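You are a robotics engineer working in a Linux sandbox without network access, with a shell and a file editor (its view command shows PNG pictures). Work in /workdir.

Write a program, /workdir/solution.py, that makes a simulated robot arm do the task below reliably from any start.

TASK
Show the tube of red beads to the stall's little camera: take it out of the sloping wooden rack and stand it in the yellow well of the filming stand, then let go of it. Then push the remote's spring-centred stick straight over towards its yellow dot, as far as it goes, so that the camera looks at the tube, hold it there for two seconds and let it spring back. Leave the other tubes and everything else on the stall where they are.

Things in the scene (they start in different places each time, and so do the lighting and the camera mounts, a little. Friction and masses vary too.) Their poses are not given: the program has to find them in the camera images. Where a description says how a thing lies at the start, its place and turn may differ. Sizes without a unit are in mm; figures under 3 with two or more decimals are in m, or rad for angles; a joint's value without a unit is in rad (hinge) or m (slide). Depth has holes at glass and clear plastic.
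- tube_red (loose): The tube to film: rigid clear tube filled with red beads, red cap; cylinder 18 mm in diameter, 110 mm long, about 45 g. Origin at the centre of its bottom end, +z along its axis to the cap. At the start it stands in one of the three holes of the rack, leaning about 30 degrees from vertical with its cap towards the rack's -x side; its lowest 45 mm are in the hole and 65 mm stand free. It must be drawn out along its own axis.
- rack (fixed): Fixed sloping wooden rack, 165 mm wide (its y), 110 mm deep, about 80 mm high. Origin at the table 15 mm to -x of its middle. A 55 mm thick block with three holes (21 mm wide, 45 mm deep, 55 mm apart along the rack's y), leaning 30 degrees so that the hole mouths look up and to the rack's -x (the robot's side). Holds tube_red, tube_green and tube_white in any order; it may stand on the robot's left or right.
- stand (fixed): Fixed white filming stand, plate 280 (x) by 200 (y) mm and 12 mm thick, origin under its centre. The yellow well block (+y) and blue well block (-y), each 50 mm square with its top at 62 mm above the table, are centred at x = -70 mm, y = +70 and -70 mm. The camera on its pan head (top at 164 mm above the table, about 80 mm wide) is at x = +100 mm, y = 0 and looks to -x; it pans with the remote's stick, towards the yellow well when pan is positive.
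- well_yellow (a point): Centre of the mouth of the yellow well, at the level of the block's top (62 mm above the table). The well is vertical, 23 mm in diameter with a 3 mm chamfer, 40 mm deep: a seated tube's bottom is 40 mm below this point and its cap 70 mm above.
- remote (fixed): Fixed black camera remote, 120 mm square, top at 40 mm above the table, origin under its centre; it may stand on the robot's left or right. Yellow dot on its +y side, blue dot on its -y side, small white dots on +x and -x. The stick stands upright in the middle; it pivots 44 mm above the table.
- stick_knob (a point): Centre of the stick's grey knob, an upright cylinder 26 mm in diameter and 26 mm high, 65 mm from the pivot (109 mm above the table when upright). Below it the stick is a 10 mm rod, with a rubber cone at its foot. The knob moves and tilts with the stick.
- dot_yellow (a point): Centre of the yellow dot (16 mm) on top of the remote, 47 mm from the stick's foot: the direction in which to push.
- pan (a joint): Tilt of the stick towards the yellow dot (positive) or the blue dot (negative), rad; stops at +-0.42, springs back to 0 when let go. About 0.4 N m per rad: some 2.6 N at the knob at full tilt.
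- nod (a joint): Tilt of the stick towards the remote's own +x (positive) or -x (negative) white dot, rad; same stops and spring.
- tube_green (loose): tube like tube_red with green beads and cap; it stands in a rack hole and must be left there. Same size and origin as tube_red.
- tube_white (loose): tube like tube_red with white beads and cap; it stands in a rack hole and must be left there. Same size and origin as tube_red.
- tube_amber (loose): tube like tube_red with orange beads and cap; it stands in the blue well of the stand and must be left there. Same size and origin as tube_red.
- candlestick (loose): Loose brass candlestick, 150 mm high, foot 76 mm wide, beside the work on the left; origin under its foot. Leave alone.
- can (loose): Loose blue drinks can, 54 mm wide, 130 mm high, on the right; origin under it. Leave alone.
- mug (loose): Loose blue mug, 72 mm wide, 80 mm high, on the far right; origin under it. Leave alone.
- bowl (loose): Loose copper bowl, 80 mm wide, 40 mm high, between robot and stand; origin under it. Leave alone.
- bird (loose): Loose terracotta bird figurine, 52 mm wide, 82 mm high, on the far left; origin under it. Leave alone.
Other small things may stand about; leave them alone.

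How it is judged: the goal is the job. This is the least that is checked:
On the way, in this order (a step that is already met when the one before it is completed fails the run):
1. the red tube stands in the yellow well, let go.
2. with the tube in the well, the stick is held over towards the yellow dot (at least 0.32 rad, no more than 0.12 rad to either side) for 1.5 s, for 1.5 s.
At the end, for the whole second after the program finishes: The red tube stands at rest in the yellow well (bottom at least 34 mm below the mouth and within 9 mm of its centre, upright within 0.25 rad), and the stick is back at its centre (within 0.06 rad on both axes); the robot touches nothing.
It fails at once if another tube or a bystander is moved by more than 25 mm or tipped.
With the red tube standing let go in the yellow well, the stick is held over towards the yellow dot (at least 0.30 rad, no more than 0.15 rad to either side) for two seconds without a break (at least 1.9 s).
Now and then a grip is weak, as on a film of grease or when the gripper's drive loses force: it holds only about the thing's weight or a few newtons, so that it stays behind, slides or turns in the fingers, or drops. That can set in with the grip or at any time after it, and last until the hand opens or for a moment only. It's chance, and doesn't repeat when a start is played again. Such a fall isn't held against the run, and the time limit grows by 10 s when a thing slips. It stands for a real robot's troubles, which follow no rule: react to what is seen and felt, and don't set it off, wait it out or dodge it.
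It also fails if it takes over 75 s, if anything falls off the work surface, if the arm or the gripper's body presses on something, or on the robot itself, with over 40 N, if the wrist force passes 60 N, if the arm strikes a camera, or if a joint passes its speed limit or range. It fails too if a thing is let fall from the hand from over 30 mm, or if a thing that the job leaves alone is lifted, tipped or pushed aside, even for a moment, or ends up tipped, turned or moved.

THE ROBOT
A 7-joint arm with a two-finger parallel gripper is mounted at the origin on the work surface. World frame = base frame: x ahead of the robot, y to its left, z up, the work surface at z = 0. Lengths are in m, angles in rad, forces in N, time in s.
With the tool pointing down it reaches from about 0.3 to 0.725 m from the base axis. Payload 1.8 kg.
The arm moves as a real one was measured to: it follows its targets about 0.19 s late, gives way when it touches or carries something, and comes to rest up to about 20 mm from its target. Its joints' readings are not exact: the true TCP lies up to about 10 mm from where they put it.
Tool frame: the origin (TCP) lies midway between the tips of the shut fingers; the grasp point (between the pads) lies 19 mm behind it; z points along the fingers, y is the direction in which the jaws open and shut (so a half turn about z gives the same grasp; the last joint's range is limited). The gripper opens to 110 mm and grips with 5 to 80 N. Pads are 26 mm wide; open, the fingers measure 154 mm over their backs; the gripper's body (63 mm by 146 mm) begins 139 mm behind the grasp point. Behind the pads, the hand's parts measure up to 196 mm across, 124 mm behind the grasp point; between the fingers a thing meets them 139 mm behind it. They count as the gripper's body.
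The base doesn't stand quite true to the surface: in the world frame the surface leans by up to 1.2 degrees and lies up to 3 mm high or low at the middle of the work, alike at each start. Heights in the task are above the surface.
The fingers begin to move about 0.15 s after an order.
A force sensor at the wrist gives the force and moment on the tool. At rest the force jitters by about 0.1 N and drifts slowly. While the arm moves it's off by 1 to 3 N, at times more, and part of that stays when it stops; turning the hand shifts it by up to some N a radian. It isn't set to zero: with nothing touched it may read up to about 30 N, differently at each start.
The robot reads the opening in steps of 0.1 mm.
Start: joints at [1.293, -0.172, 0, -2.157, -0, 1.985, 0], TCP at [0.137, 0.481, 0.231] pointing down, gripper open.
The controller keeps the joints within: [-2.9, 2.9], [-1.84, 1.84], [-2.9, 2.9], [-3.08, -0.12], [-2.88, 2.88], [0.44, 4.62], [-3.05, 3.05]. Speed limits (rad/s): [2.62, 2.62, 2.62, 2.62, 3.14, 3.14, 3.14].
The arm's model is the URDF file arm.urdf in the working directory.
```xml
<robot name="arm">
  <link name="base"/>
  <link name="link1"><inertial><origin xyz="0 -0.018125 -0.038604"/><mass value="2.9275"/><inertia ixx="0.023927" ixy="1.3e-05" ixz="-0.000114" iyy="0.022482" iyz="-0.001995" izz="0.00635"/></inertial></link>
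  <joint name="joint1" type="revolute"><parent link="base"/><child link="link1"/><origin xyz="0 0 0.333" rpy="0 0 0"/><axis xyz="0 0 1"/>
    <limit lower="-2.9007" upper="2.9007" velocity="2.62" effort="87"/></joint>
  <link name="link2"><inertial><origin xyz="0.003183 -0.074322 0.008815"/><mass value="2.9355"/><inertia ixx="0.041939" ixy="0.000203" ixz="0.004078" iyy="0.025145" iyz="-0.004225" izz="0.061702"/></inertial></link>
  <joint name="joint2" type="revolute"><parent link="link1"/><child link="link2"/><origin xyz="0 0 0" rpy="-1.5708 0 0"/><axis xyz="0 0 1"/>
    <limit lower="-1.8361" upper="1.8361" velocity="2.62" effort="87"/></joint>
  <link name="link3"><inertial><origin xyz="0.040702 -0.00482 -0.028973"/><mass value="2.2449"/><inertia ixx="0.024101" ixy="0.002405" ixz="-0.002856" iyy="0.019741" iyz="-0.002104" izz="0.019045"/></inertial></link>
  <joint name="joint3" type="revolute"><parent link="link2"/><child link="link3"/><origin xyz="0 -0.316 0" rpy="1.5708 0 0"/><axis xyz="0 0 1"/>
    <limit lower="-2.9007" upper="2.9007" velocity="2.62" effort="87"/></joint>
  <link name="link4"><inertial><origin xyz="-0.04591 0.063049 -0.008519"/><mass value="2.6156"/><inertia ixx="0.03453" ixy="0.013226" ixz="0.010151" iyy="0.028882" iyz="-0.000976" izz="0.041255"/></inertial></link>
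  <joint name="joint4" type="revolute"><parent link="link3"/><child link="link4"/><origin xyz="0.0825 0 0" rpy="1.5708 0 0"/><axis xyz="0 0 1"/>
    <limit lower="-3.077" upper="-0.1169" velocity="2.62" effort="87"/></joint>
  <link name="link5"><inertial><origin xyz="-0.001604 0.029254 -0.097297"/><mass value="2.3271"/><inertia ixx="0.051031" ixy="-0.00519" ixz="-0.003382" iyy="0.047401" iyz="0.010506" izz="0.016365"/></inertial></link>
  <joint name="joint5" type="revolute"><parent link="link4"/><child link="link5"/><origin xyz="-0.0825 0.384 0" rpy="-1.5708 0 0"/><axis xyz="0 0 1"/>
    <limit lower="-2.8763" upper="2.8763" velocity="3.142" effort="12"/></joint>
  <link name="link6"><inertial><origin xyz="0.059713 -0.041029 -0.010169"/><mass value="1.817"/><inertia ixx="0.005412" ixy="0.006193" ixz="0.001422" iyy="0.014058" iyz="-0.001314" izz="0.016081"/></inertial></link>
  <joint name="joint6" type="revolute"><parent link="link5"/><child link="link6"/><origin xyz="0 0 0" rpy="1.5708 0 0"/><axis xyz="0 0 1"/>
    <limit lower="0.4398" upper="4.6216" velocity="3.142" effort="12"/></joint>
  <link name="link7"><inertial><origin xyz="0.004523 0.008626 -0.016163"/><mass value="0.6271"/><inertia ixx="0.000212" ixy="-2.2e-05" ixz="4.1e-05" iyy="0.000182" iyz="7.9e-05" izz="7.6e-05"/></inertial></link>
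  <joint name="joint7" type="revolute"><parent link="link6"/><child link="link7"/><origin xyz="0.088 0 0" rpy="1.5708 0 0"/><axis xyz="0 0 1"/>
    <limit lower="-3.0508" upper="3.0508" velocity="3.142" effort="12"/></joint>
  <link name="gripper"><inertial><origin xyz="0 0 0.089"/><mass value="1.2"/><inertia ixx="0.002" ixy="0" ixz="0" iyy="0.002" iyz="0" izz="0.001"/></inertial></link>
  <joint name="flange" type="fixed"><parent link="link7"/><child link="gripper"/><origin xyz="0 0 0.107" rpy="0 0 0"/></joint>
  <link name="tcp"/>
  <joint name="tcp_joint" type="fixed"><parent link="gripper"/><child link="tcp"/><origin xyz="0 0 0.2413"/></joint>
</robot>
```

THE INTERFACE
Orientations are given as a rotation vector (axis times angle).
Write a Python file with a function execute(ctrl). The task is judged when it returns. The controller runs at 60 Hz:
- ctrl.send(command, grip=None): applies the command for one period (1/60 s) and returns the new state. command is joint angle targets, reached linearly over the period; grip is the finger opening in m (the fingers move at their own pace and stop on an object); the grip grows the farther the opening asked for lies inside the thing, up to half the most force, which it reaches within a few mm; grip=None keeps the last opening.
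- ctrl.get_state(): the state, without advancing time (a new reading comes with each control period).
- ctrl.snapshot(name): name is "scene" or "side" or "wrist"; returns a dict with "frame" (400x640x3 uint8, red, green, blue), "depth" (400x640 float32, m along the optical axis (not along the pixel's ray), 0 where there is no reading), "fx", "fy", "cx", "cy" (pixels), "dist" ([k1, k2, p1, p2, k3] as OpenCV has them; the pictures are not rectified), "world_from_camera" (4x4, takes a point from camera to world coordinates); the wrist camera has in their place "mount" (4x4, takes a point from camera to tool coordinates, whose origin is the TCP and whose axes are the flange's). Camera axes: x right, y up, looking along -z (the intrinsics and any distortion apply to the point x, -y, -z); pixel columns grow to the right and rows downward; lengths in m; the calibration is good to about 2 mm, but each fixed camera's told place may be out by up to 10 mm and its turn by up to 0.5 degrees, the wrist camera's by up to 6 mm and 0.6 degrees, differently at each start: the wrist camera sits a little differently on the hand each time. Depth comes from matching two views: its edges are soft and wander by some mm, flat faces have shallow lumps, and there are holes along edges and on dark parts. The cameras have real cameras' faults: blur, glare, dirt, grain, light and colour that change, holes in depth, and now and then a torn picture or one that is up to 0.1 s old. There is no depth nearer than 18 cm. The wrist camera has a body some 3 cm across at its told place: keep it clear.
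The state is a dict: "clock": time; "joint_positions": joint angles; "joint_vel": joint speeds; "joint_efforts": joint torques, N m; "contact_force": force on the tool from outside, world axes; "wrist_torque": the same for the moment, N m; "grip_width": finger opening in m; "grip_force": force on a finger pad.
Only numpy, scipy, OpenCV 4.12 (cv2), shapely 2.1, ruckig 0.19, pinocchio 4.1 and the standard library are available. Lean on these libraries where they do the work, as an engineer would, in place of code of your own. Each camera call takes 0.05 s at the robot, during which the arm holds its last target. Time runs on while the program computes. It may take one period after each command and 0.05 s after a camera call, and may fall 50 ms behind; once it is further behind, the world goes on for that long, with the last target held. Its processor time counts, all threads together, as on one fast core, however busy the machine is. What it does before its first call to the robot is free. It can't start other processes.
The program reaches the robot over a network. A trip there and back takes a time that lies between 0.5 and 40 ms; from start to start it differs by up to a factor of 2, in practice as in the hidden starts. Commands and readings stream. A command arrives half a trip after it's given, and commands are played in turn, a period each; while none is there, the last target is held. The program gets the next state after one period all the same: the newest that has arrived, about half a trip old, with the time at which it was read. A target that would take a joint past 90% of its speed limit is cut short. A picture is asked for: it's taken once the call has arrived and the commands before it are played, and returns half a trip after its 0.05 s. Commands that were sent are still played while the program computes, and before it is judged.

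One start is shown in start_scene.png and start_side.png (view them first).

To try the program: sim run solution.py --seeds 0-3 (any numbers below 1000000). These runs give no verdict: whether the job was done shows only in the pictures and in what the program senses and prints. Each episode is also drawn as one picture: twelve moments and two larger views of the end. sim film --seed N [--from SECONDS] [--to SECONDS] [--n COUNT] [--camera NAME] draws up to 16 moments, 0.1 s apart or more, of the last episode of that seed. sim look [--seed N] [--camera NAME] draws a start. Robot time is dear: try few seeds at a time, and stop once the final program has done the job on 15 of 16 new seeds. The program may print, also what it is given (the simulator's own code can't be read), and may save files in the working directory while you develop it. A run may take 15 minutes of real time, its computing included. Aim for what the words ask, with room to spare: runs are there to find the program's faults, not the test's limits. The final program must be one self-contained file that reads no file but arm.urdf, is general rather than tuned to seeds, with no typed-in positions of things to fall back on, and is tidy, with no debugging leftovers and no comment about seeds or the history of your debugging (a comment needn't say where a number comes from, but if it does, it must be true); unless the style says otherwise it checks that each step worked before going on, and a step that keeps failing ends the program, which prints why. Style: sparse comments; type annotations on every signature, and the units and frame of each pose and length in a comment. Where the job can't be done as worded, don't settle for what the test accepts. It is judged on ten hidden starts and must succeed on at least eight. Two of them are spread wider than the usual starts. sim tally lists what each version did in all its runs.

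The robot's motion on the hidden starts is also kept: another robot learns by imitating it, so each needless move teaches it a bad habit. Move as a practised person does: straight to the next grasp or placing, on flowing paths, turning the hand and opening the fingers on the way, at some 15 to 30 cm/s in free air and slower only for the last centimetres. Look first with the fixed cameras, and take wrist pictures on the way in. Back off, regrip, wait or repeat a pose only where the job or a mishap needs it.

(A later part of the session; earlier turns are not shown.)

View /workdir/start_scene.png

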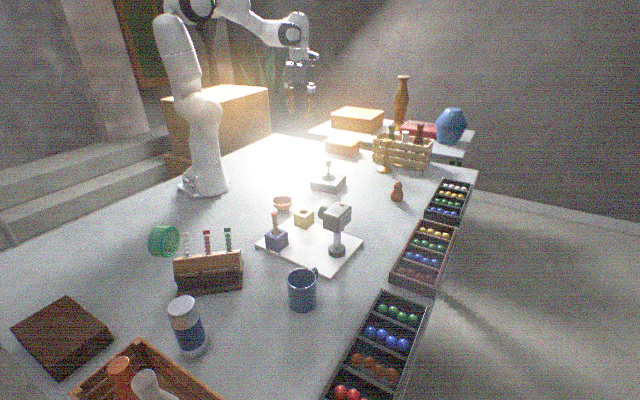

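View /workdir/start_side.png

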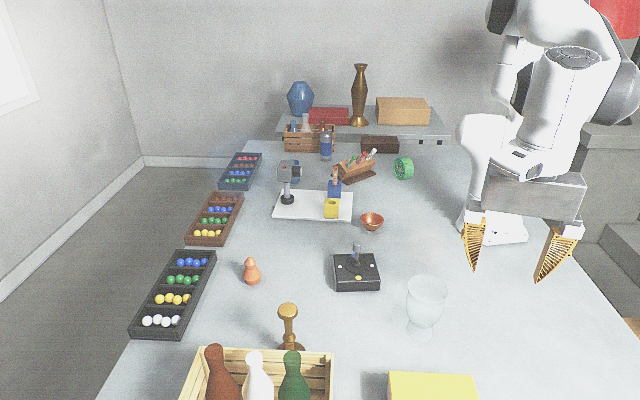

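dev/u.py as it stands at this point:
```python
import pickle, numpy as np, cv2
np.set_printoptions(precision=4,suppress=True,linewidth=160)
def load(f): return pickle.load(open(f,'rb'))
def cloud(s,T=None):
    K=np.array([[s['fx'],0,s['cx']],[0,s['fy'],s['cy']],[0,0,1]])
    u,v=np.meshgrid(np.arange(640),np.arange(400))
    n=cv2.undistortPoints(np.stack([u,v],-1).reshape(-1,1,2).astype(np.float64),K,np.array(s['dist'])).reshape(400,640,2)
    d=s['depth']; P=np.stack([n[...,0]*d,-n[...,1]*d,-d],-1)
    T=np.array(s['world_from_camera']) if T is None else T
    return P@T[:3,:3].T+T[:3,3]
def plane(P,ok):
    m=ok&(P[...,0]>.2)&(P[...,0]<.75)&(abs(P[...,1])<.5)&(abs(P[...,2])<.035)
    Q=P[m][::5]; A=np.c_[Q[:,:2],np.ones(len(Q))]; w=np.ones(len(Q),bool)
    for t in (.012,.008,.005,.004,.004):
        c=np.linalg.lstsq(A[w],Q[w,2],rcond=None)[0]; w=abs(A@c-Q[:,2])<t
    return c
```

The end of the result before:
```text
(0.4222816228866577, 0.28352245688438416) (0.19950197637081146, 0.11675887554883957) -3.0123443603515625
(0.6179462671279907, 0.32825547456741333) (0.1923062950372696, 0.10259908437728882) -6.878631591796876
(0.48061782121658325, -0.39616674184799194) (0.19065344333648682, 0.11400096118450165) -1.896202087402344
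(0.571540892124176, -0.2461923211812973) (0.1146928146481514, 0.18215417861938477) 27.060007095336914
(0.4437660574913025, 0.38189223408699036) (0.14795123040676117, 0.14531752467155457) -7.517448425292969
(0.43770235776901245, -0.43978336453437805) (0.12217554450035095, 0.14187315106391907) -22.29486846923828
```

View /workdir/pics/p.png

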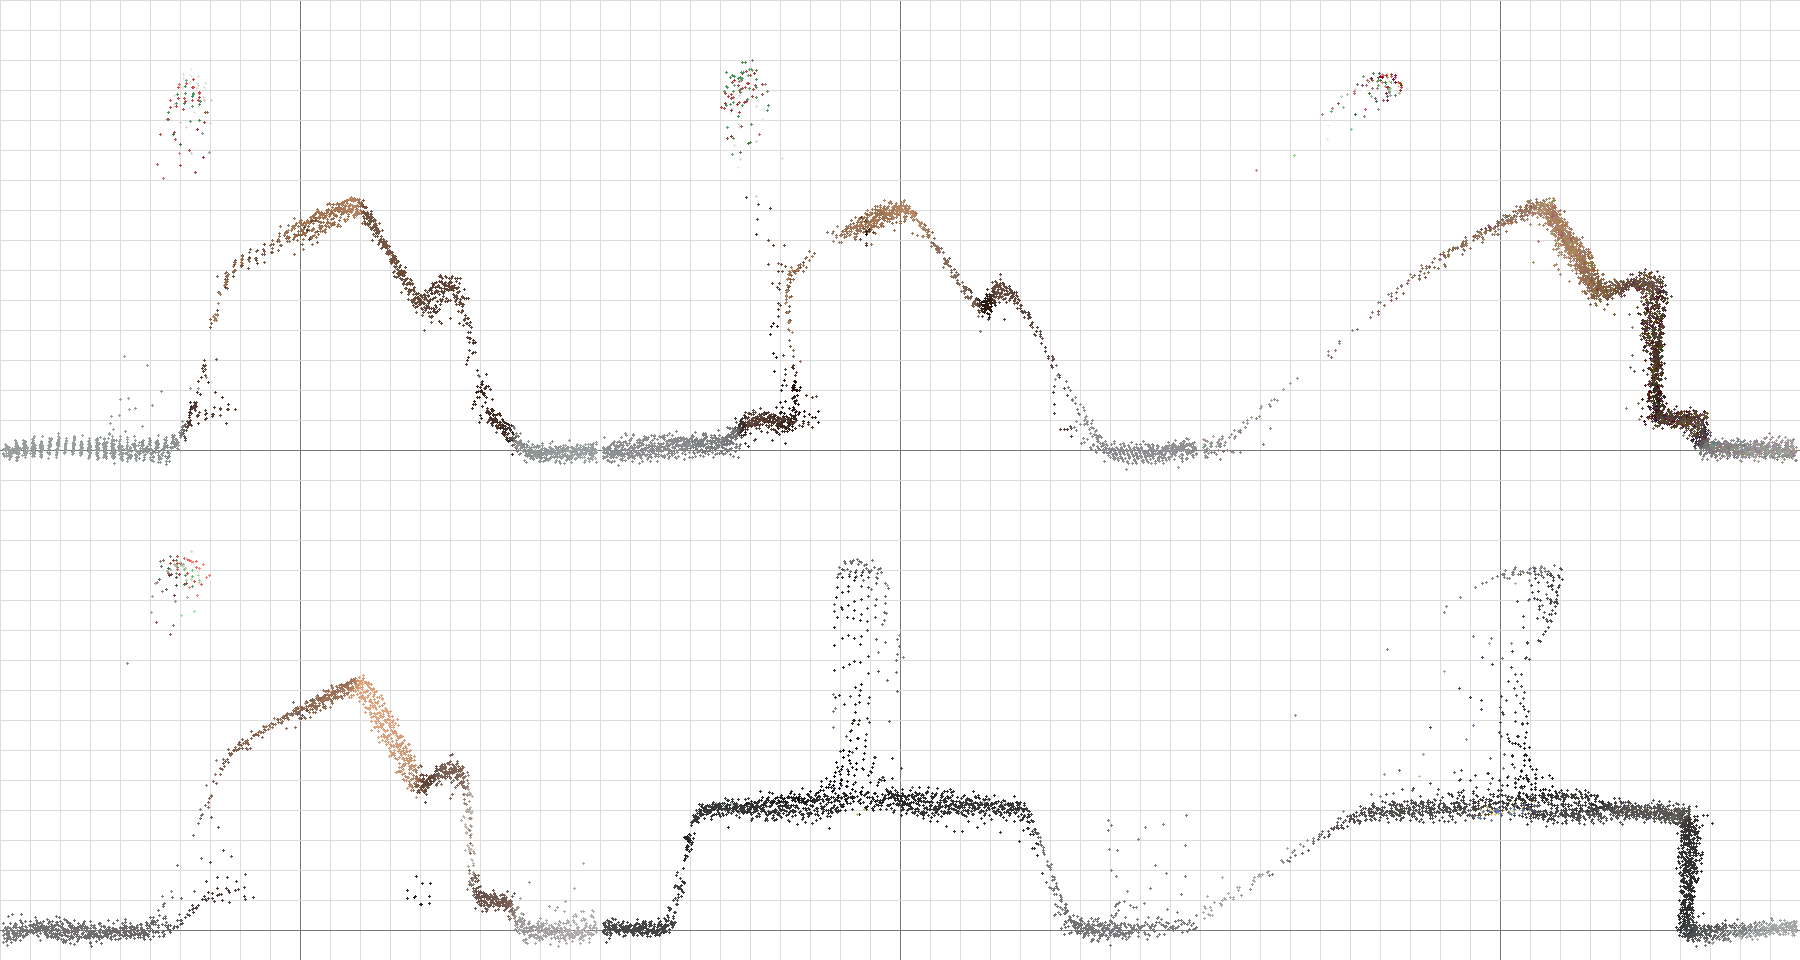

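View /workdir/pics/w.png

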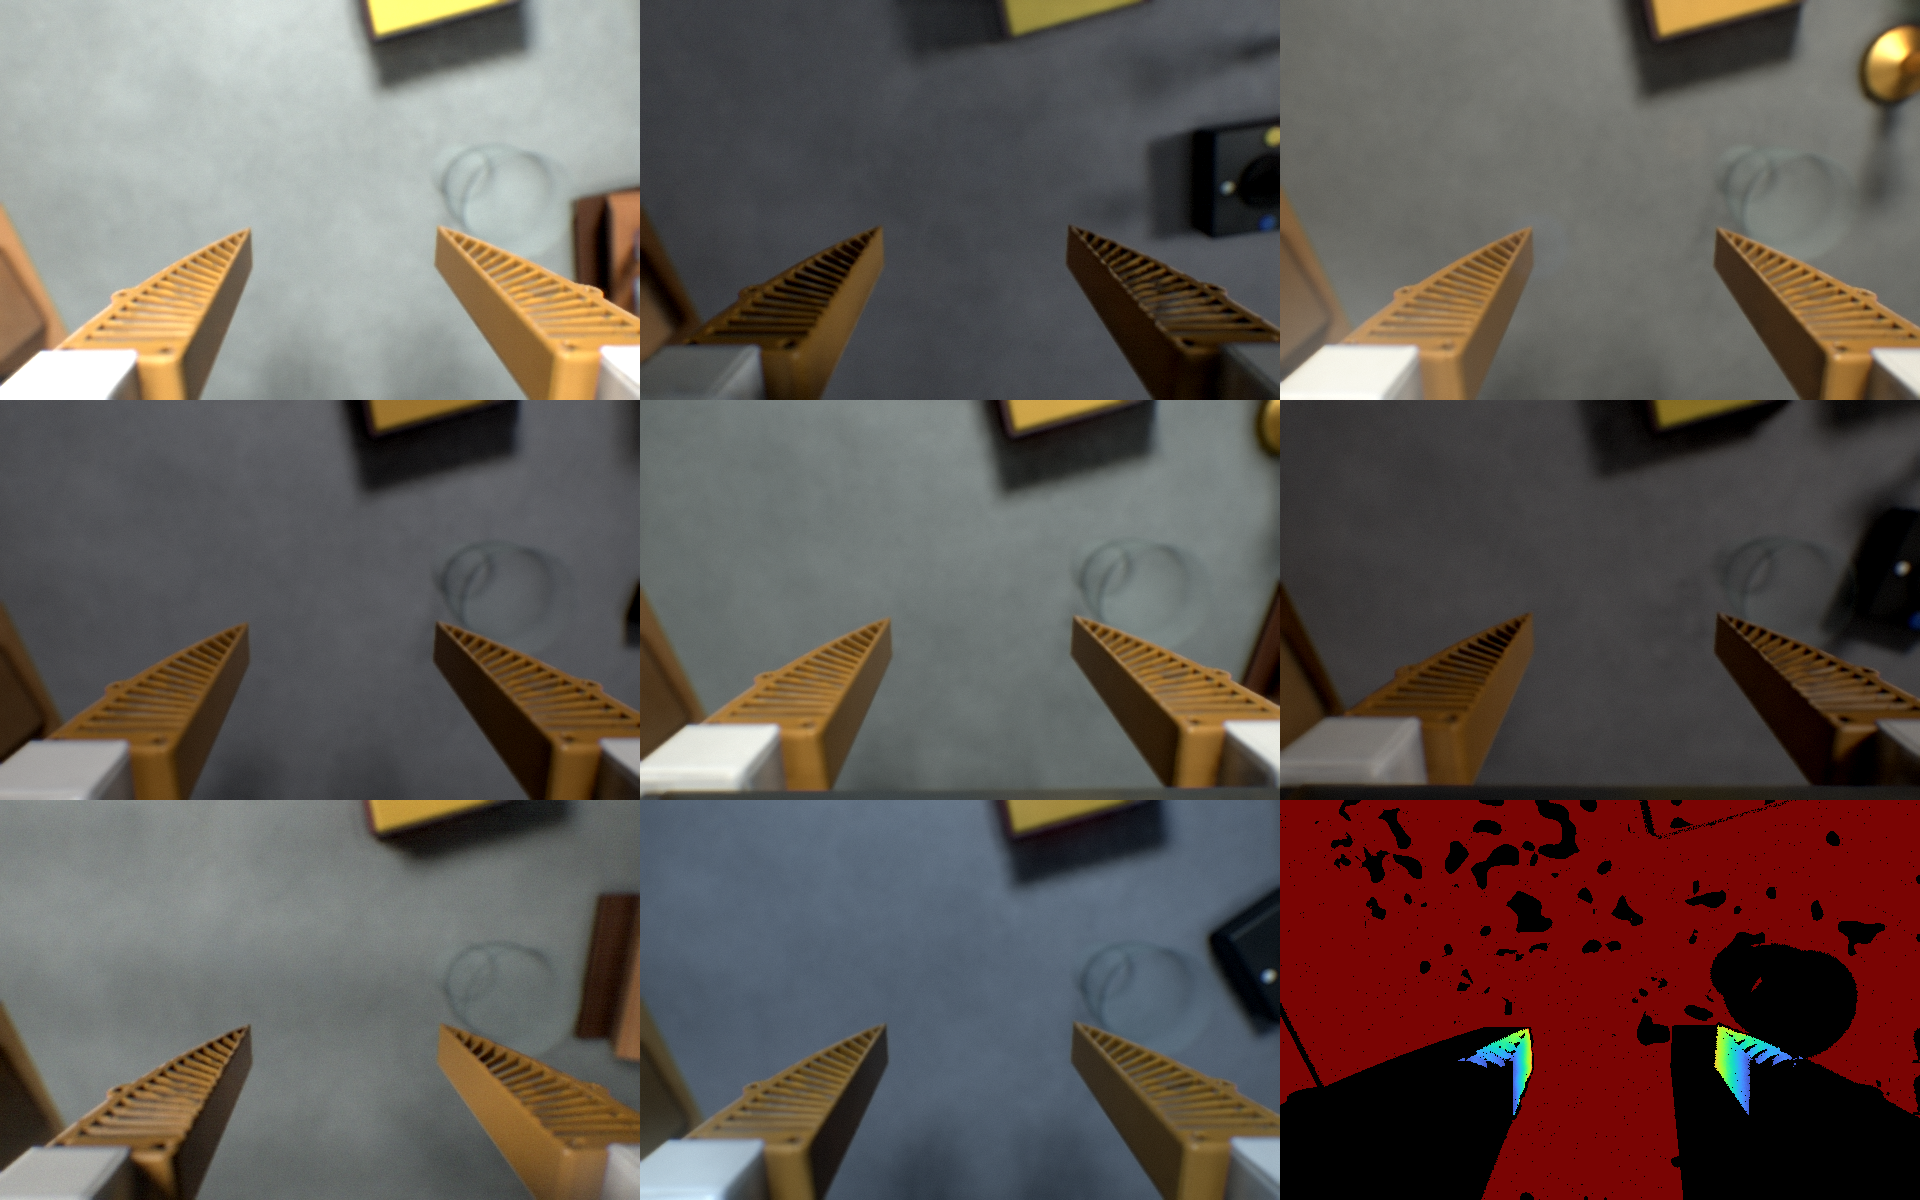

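```bash
cd /workdir; cat > dev/d.py <<'E'
from u import *
ims=[];cr=[]
for i in range(10):
  d=load(f'data/cap{i}.pkl')
  for s in d['wrist']:
    P=cloud(s,np.array(s['mount'])); m=(s['depth']>0)&(s['depth']<.27); o=[]
    for sg in (-1,1):
        Q=P[m&(P[...,1]*sg>0)]; y=Q[:,1]*sg
        yi=np.median(y[y<np.percentile(y,10)+.003]); top=Q[(y>yi+.005)]
        inn=Q[abs(y-yi)<.002]
        o+=[yi*sg,np.percentile(top[:,0],70),np.percentile(inn[:,0],2),np.percentile(inn[:,2],98)]
    print(i,np.round(np.array(o)*1000,1), round((o[4]-o[0])*1000,1),d['state']['grip_width'])
  if i<4:
    im=np.full((800,480,3),255,np.uint8); Q=P[m&(P[...,1]>0)]
    for k in range(0,800,50): im[k]=200; im[:,k%450]=200
    for q in Q: cv2.circle(im,(int(q[1]*5000-100),int(100-q[2]*5000)),1,(0,0,0)); cv2.circle(im,(int(q[0]*5000+200),int(500-q[2]*5000)),1,(0,0,200))
    ims.append(im)
    f=s['frame'][210:290,410:490,::-1].copy(); f=cv2.resize(f,None,fx=6,fy=6,interpolation=0); mm=cv2.resize(m[210:290,410:490].astype(np.uint8),None,fx=6,fy=6,interpolation=0)
    cv2.drawContours(f,cv2.findContours(mm,0,1)[0],-1,(0,255,0),1); cr.append(f)
cv2.imwrite('pics/p.png',np.vstack([np.hstack(ims),np.hstack(cr)]))
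E
python3 dev/d.py
```

View /workdir/pics/p.png

```text
0 [-52.8   7.4 -17.7  -6.4  57.    8.3 -16.4  -5.9] 109.9 0.11055000000000001
0 [-53.    7.4 -17.3  -6.2  57.1   8.3 -16.3  -5.4] 110.1 0.11055000000000001
1 [-58.5   9.  -16.1  -5.7  51.5   8.9 -15.4  -7. ] 110.1 0.11055000000000001
1 [-58.4   8.9 -15.9  -6.7  51.5   8.8 -15.   -6.4] 109.9 0.11055000000000001
2 [-53.4   7.1 -18.2  -1.6  56.9   6.5 -17.5  -3.9] 110.3 0.11055000000000001
2 [-53.3   7.1 -18.1  -1.3  56.9   6.5 -17.8  -3.5] 110.2 0.11055000000000001
3 [-54.4  11.  -13.8  -5.9  55.9  11.6 -13.5  -5.7] 110.3 0.11055000000000001
3 [-54.4  11.1 -13.4  -7.3  55.9  11.6 -13.4  -6.2] 110.4 0.11055000000000001
4 [-54.3  12.  -12.5   2.6  56.   12.9 -12.2   1.5] 110.3 0.11055000000000001
4 [-54.4  12.  -12.4   0.8  56.1  13.  -12.2   1.3] 110.5 0.11055000000000001
5 [-53.   15.8  -9.4   0.2  57.3  15.3  -9.7  -2.4] 110.3 0.11055000000000001
5 [-52.7  15.8  -9.   -0.9  57.2  15.2  -9.4  -1.4] 109.9 0.11055000000000001
6 [-52.8  10.4 -14.7  -6.   57.7  10.9 -13.3  -8.3] 110.5 0.11055000000000001
6 [-52.8  10.5 -14.5  -6.9  57.7  11.  -13.4  -8.3] 110.5 0.11055000000000001
7 [-56.   10.3 -15.   -6.4  54.1  11.3 -13.5  -6.4] 110.1 0.11055000000000001
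7 [-56.   10.2 -15.3  -3.2  54.2  11.3 -13.4  -6.4] 110.2 0.11055000000000001
8 [-56.2   9.7 -14.5  -4.1  54.2   8.7 -15.1  -5.4] 110.4 0.11055000000000001
8 [-56.2   9.9 -14.6  -5.4  53.9   8.7 -15.2  -5.6] 110.1 0.11055000000000001
9 [-52.   11.7 -13.5  -4.2  58.5  11.5 -13.   -5.3] 110.5 0.11055000000000001
9 [-51.9  11.6 -13.9  -4.8  58.5  11.2 -13.   -5.5] 110.4 0.11055000000000001
```

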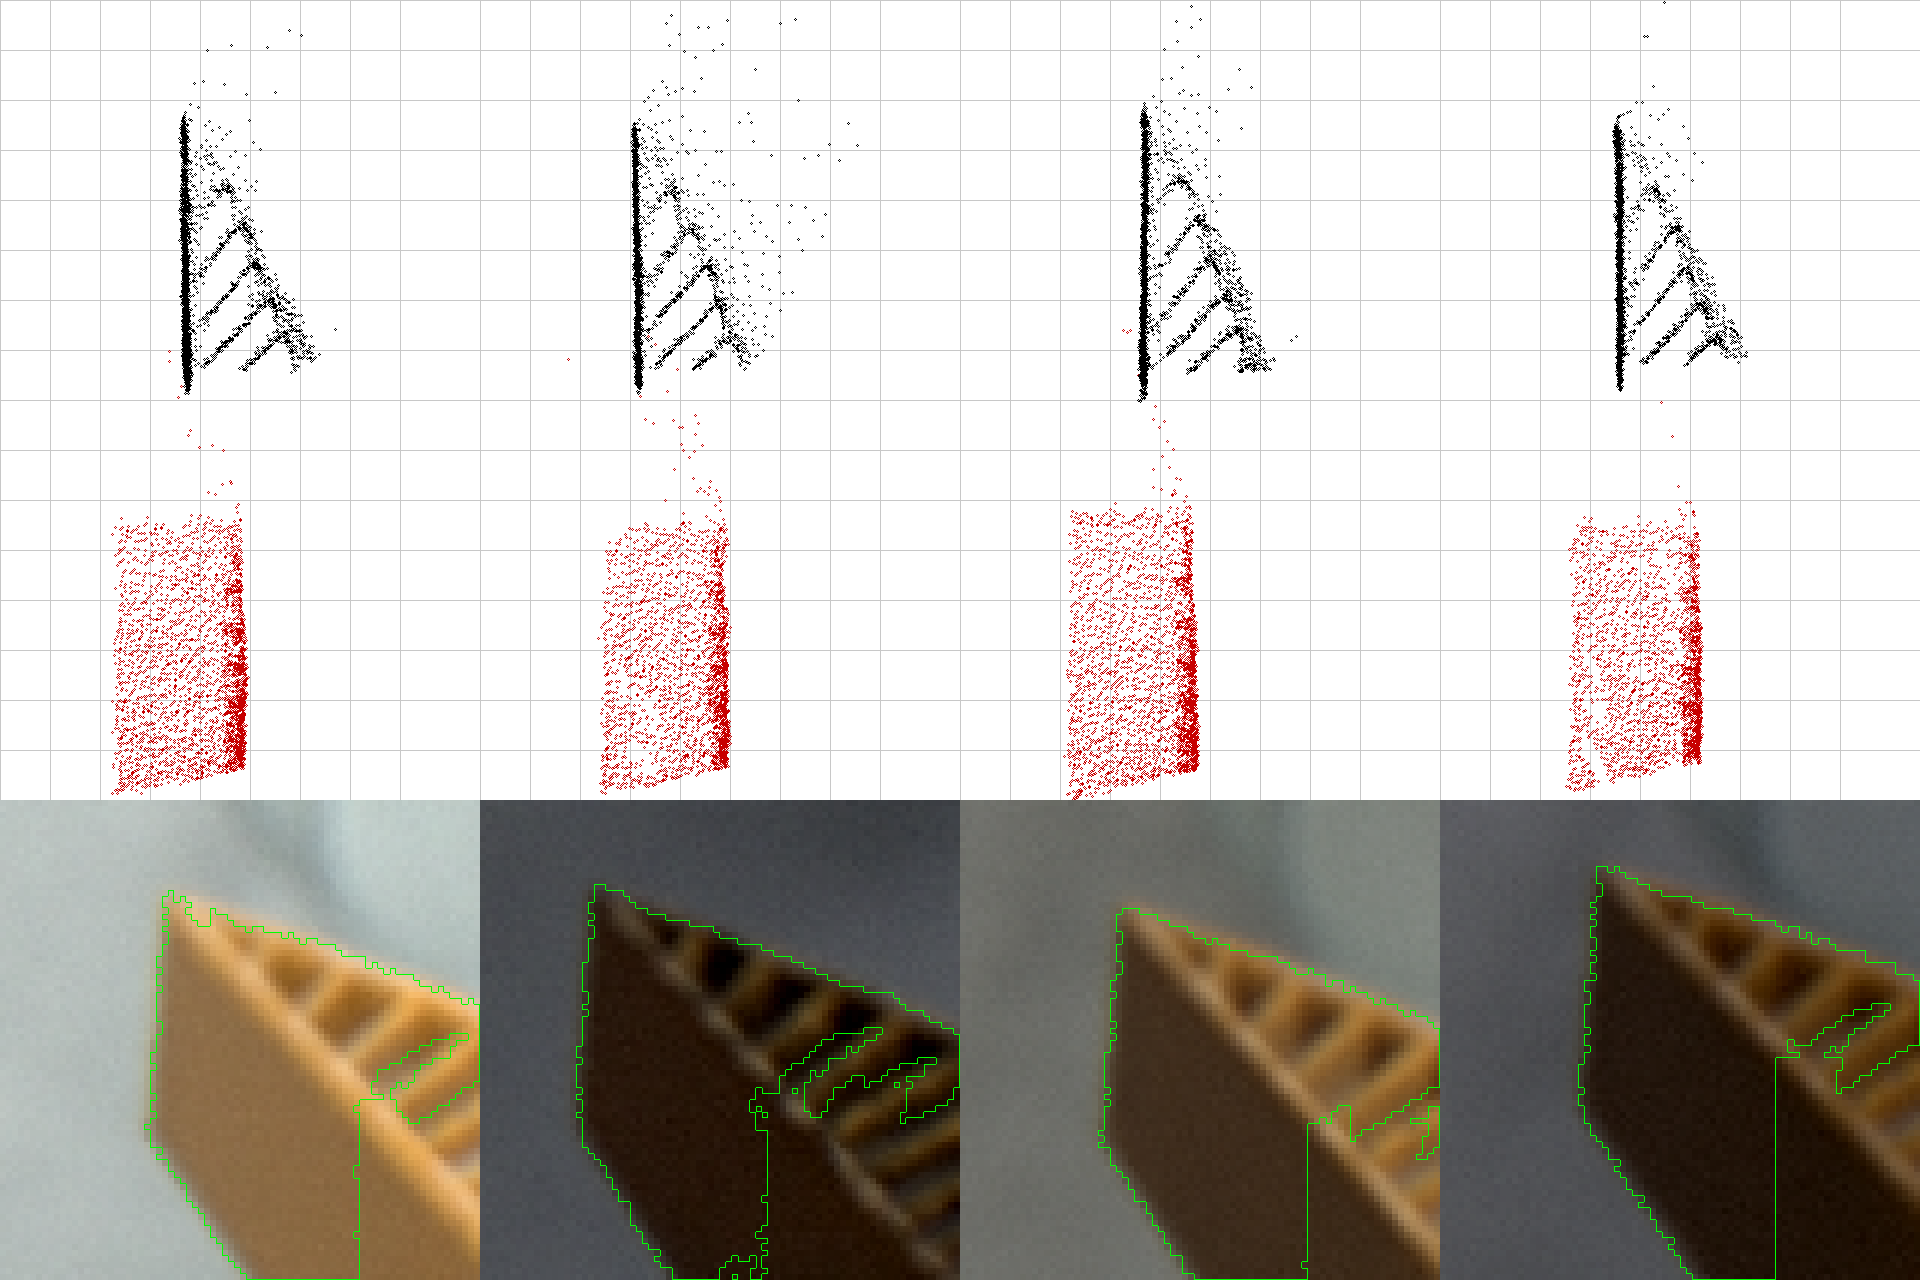

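```bash
cd /workdir; mkdir -p src; cat > src/1_head.py <<'E'
"""Stand the tube of red beads in the yellow well, then pan the stall's camera towards it.

Units are m, rad, s and N. A pose is a 4x4 matrix. Unless a comment says otherwise, poses, points
and directions are in the table frame: the base frame levelled so that the work surface is z = 0.
"""
from collections import deque
from dataclasses import dataclass
from functools import lru_cache
from typing import Any, Callable

import cv2
import numpy as np
import pinocchio as pin
import ruckig
from scipy import ndimage, optimize
from scipy.spatial.transform import Rotation

Array = np.ndarray
UP = np.array([0.0, 0.0, 1.0])
PERIOD = 1 / 60  # s

TUBE_LENGTH, TUBE_RADIUS = 0.110, 0.009  # m
HOLE_PITCH, HOLE_DEPTH = 0.055, 0.045  # m
RACK_CAP = np.array([-0.040, 0.0, 0.123])  # m, rack frame: top of the middle tube
RACK_LEAN = np.radians(32)  # a tube lies against the side of its 30 degree hole
WELL_MOUTH = np.array([-0.070, 0.070, 0.062])  # m, stand frame
WELL_DEPTH, BLOCK_HALF = 0.040, 0.025  # m
REMOTE_TOP, KNOB_TOP = 0.040, 0.122  # m above the table
KNOB_RADIUS, DOT_DISTANCE = 0.013, 0.047  # m
PAD_HALF = 0.013  # m, along tool x

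MAP_CORNER, MAP_CELL, MAP_SHAPE = np.array([0.15, -0.70]), 0.005, (150, 280)  # m, m, cells


class Failure(Exception):
    """A step that cannot be completed."""


# ---------------------------------------------------------------- geometry

def unit(vector: Array) -> Array:
    return vector / np.linalg.norm(vector)


def make_pose(rotation: Array, position: Array) -> Array:
    pose = np.eye(4)
    pose[:3, :3], pose[:3, 3] = rotation, position
    return pose


def transform(pose: Array, points: Array) -> Array:
    return points @ pose[:3, :3].T + pose[:3, 3]


def localise(pose: Array, points: Array) -> Array:
    """Points (m) expressed in the frame that the pose describes."""
    return (points - pose[:3, 3]) @ pose[:3, :3]


def shifted(pose: Array, offset: Array) -> Array:
    return make_pose(pose[:3, :3], pose[:3, 3] + offset)


def turn_between(start: Array, end: Array) -> Array:
    """The smallest rotation that takes one direction to another."""
    return Rotation.align_vectors(end, start)[0].as_matrix()


E
cat > src/2_cam.py <<'E'
# ---------------------------------------------------------------- pictures

@lru_cache
def pixel_rays(shape: tuple[int, int], intrinsics: tuple[float, ...], dist: tuple[float, ...]) -> Array:
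    """Each pixel's ray in the camera frame, scaled to a depth of 1 m."""
    fx, fy, cx, cy = intrinsics
    pixels = np.indices(shape, dtype=float)[::-1].reshape(2, -1).T
    matrix = np.array([[fx, 0, cx], [0, fy, cy], [0, 0, 1]])
    flat = cv2.undistortPoints(pixels[:, None], matrix, np.array(dist)).reshape(*shape, 2)
    return np.dstack([flat[..., 0], -flat[..., 1], -np.ones(shape)])


class View:
    """A colour and depth picture with the pose (m) of the camera that took it."""

    def __init__(self, shot: dict[str, Any], pose: Array) -> None:
        self.rgb, self.depth, self.pose = shot["frame"], shot["depth"], pose
        self.intrinsics = tuple(float(shot[key]) for key in ("fx", "fy", "cx", "cy"))
        self.dist = tuple(float(k) for k in shot["dist"])
        self.rays = pixel_rays(self.depth.shape, self.intrinsics, self.dist)

    def cloud(self, max_step: float = 0.025) -> tuple[Array, Array]:
        """Points (m) and their colours, but for those where depth jumps by over max_step of itself."""
        kernel = np.ones((3, 3), np.uint8)
        nearest = cv2.erode(np.where(self.depth > 0, self.depth, np.float32(9)), kernel)
        keep = (self.depth > 0) & (cv2.dilate(self.depth, kernel) - nearest < max_step * self.depth)
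        return transform(self.pose, self.rays[keep] * self.depth[keep, None]), self.rgb[keep]

    def project(self, points: Array) -> Array:
        """Pixel (column, row) of each point (m)."""
        fx, fy, cx, cy = self.intrinsics
        seen = localise(self.pose, points).reshape(-1, 3) * [1, -1, -1]
        matrix = np.array([[fx, 0, cx], [0, fy, cy], [0, 0, 1]])
        pixels = cv2.projectPoints(seen, np.zeros(3), np.zeros(3), matrix, np.array(self.dist))[0]
        return pixels.reshape(*points.shape[:-1], 2)


def redness(rgb: Array) -> Array:
    """High for red; near or below zero for orange, wood and grey."""
    red, green, blue = np.moveaxis(rgb.astype(np.float32), -1, 0)
    return (red - green - 1.5 * np.abs(green - blue)) / (red + 15)


def yellowness(rgb: Array) -> Array:
    red, green, blue = np.moveaxis(rgb.astype(np.float32), -1, 0)
    return (np.minimum(red, green) - blue) / (np.maximum(red, green) + 15)


E
cat > src/3_survey.py <<'E'
# ---------------------------------------------------------------- survey with the fixed cameras

def fit_surface(points: Array) -> Array:
    """Pose (m) of the table frame in the frame of the points, whose z = 0 is roughly the surface."""
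    x, y, z = points.T
    near = points[(x > 0.2) & (x < 0.75) & (np.abs(y) < 0.5) & (np.abs(z) < 0.04)][::5]
    design, level = np.c_[near[:, :2], np.ones(len(near))], np.ones(len(near), bool)
    for tolerance in (0.012, 0.008, 0.005, 0.004, 0.004):
        plane = np.linalg.lstsq(design[level], near[level, 2], rcond=None)[0]
        level = np.abs(design @ plane - near[:, 2]) < tolerance
    return make_pose(turn_between(UP, unit(np.array([-plane[0], -plane[1], 1]))), plane[2] * UP)


def rack_height(x: Array, y: Array) -> Array:
    """Height (m) over points (m, rack frame) of the rack and a strip of table; NaN elsewhere."""
    profile = np.interp(x, [-0.041, -0.040, -0.031, -0.030, 0.018, 0.038, 0.055, 0.056, 0.070, 0.071],
                        [0.0, 0.010, 0.010, 0.057, 0.083, 0.052, 0.055, 0.010, 0.010, 0.0])
    known = (np.abs(x - 0.015) < 0.075) & (np.abs(y) < 0.105)
    return np.where(known, profile * (np.abs(y) < 0.086), np.nan)


def stand_height(x: Array, y: Array) -> Array:
    """Height (m) over points (m, stand frame) of the stand and a strip of table; NaN elsewhere."""
    blocks = np.maximum(np.abs(x - WELL_MOUTH[0]), np.abs(np.abs(y) - WELL_MOUTH[1])) < 0.028
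    camera = np.maximum(np.abs(x - 0.095), np.abs(y)) < 0.035
    plate = (np.abs(x) < 0.14) & (np.abs(y) < 0.10)
    known = (np.abs(x) < 0.16) & (np.abs(y) < 0.12)
    return np.select([blocks, camera, plate, known], [WELL_MOUTH[2], 0.160, 0.012, 0.0], np.nan)


def remote_height(x: Array, y: Array) -> Array:
    """Height (m) over points (m, remote frame) of the remote and a strip of table; NaN elsewhere."""
    square = np.maximum(np.abs(x), np.abs(y))
    return np.select([np.hypot(x, y) < KNOB_RADIUS, square < 0.063, square < 0.085],
                     [KNOB_TOP, REMOTE_TOP, 0.0], np.nan)


def height_map(points: Array) -> Array:
    """The highest point (m) in each cell of the table; -1 where nothing was seen."""
    cells = np.round((points[:, :2] - MAP_CORNER) / MAP_CELL).astype(int)
    keep = np.all((cells >= 0) & (cells < MAP_SHAPE), axis=1) & (points[:, 2] < 0.19)
    heights = np.full(MAP_SHAPE, -1.0)
    np.maximum.at(heights, tuple(cells[keep].T), points[keep, 2])
    return heights


def height_bands(heights: Array) -> Array:
    """Each height's (m) share in a few overlapping bands; an unknown height is in none."""
    levels = np.array([0.0, 0.013, 0.040, 0.060, 0.080, 0.125])
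    shares = np.dstack([np.interp(heights, levels, row) for row in np.eye(len(levels))])
    return np.where(heights[..., None] > -0.02, np.sqrt(shares), 0).astype(np.float32)


def match_shape(bands: Array, shape: Callable[[Array, Array], Array], max_yaw: float) -> tuple[Array, float]:
    """Pose (m) at which a shape fits the banded height map best, and the share of it that is seen."""
    def best_place(patch: Array, yaw: float) -> tuple[float, float, Array]:
        cos, sin = np.cos(yaw), np.sin(yaw)
        template = height_bands(shape(cos * x + sin * y, cos * y - sin * x))
        template = (template - 0.3 * template.any(axis=2, keepdims=True)).astype(np.float32) * weights
        score = sum(cv2.matchTemplate(patch[..., k:k + 3], template[..., k:k + 3], cv2.TM_CCORR) for k in (0, 3))
        return score.max() / template.max(axis=2).sum(), yaw, np.array(np.unravel_index(score.argmax(), score.shape))

    half, slack = 34, 4  # cells
    weights = np.array([0.5, 0.5, 1, 1, 1, 1], np.float32)
    x, y = np.mgrid[-half:half + 1, -half:half + 1] * MAP_CELL
    _, rough_yaw, cell = max((best_place(bands, yaw) for yaw in np.arange(-max_yaw, max_yaw + 0.01, 0.3)),
                             key=lambda found: found[0])
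    low, high = np.maximum(cell - slack, 0), cell + 2 * half + 1 + slack
    patch = bands[low[0]:high[0], low[1]:high[1]]
    score, yaw, cell = max((best_place(patch, rough_yaw + step) for step in np.linspace(-0.2, 0.2, 11)),
                           key=lambda found: found[0])
    return make_pose(pin.exp3(yaw * UP), np.append(MAP_CORNER + (low + cell + half) * MAP_CELL, 0)), score


def red_slot(rack: Array, points: Array, colours: Array) -> int:
    """Which hole (-1, 0 or 1 along the rack's y) holds the reddest cap; rack pose and points in m."""
    local = localise(rack, points) - RACK_CAP
    red = (np.hypot(local[:, 0], local[:, 2]) < 0.028) & (np.abs(local[:, 1]) < 1.5 * HOLE_PITCH)
    slots = np.round(local[red, 1] / HOLE_PITCH).astype(int) + 1
    return int(np.bincount(slots, np.clip(redness(colours[red]) - 0.1, 0, None), 3).argmax()) - 1


E
cat > dev/t1.py <<'E'
from u import *
import time
exec(''.join(open(f'src/{n}.py').read() for n in ('1_head','2_cam','3_survey')))
cv2.setNumThreads(1)
ims=[]
for i in range(10):
    d=load(f'data/cap{i}.pkl'); t=time.process_time(); PP=[];CC=[]
    for n in ('scene','side'):
        s=d[n][0]; P,C=View(s,np.array(s['world_from_camera'])).cloud(); T=fit_surface(P); PP.append(localise(T,P));CC.append(C)
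    P=np.vstack(PP);C=np.vstack(CC);H=height_map(P);B=height_bands(H);t1=time.process_time()
    R=[match_shape(B,f,m) for f,m in ((rack_height,1.2),(stand_height,.9),(remote_height,.6))]
    print(i,[(np.round(p[:2,3],3),round(np.degrees(np.arctan2(p[1,0],p[0,0]))),round(float(s),2)) for p,s in R],red_slot(R[0][0],P,C),round(t1-t,2),round(time.process_time()-t1,2))
    im=cv2.applyColorMap(np.clip(H/.16*255,0,255).astype(np.uint8),cv2.COLORMAP_TURBO);im[H<-.5]=0;im=cv2.resize(im,None,fx=2,fy=2,interpolation=0)
    for (p,s),(a,b,c) in zip(R,((-.04,.07,.083),(-.14,.14,.1),(-.06,.06,.06))):
        q=(transform(p,np.array([[a,-c,0],[b,-c,0],[b,c,0],[a,c,0]]))[:,:2]-MAP_CORNER)/MAP_CELL*2+1
        cv2.polylines(im,[q[:,::-1].astype(np.int32)],True,(255,255,255))
    ims.append(im[::-1,::-1])
ims+=[ims[0]*0]*2
cv2.imwrite('pics/p.png',np.vstack([np.hstack(ims[i:i+3]) for i in (0,3,6,9)]))
E
OMP_NUM_THREADS=1 python3 dev/t1.py
```

View /workdir/pics/p.png

```text
0 [(array([0.425, 0.295]), 0, 0.65), (array([ 0.58 , -0.085]), 10, 0.62), (array([ 0.46 , -0.405]), 17, 0.62)] 1 0.15 0.29
1 [(array([ 0.575, -0.25 ]), 28, 0.62), (array([0.525, 0.05 ]), -5, 0.65), (array([0.435, 0.395]), -9, 0.65)] 0 0.05 0.28
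2 [(array([0.605, 0.34 ]), -5, 0.52), (array([ 0.61 , -0.065]), -2, 0.62), (array([ 0.49, -0.38]), -34, 0.58)] 0 0.05 0.28
3 [(array([ 0.5, -0.4]), -15, 0.61), (array([0.655, 0.055]), -2, 0.65), (array([0.525, 0.37 ]), -19, 0.57)] 1 0.05 0.27
4 [(array([0.48, 0.3 ]), -24, 0.56), (array([ 0.555, -0.07 ]), -2, 0.66), (array([ 0.445, -0.44 ]), -22, 0.66)] -1 0.06 0.29
5 [(array([ 0.48 , -0.405]), -2, 0.6), (array([0.58 , 0.045]), -2, 0.63), (array([0.46, 0.39]), -30, 0.65)] -1 0.05 0.28
6 [(array([0.445, 0.405]), -13, 0.59), (array([ 0.545, -0.045]), -15, 0.61), (array([ 0.49, -0.33]), -13, 0.64)] 0 0.05 0.28
7 [(array([ 0.4  , -0.215]), -15, 0.56), (array([0.575, 0.05 ]), -7, 0.64), (array([0.47 , 0.425]), 22, 0.65)] 1 0.05 0.28
8 [(array([0.39 , 0.385]), 22, 0.61), (array([ 0.535, -0.085]), -8, 0.61), (array([ 0.45, -0.4 ]), -8, 0.61)] 1 0.06 0.29
9 [(array([ 0.57 , -0.385]), -17, 0.61), (array([0.54, 0.07]), -15, 0.61), (array([0.455, 0.39 ]), 30, 0.59)] 1 0.07 0.29
```

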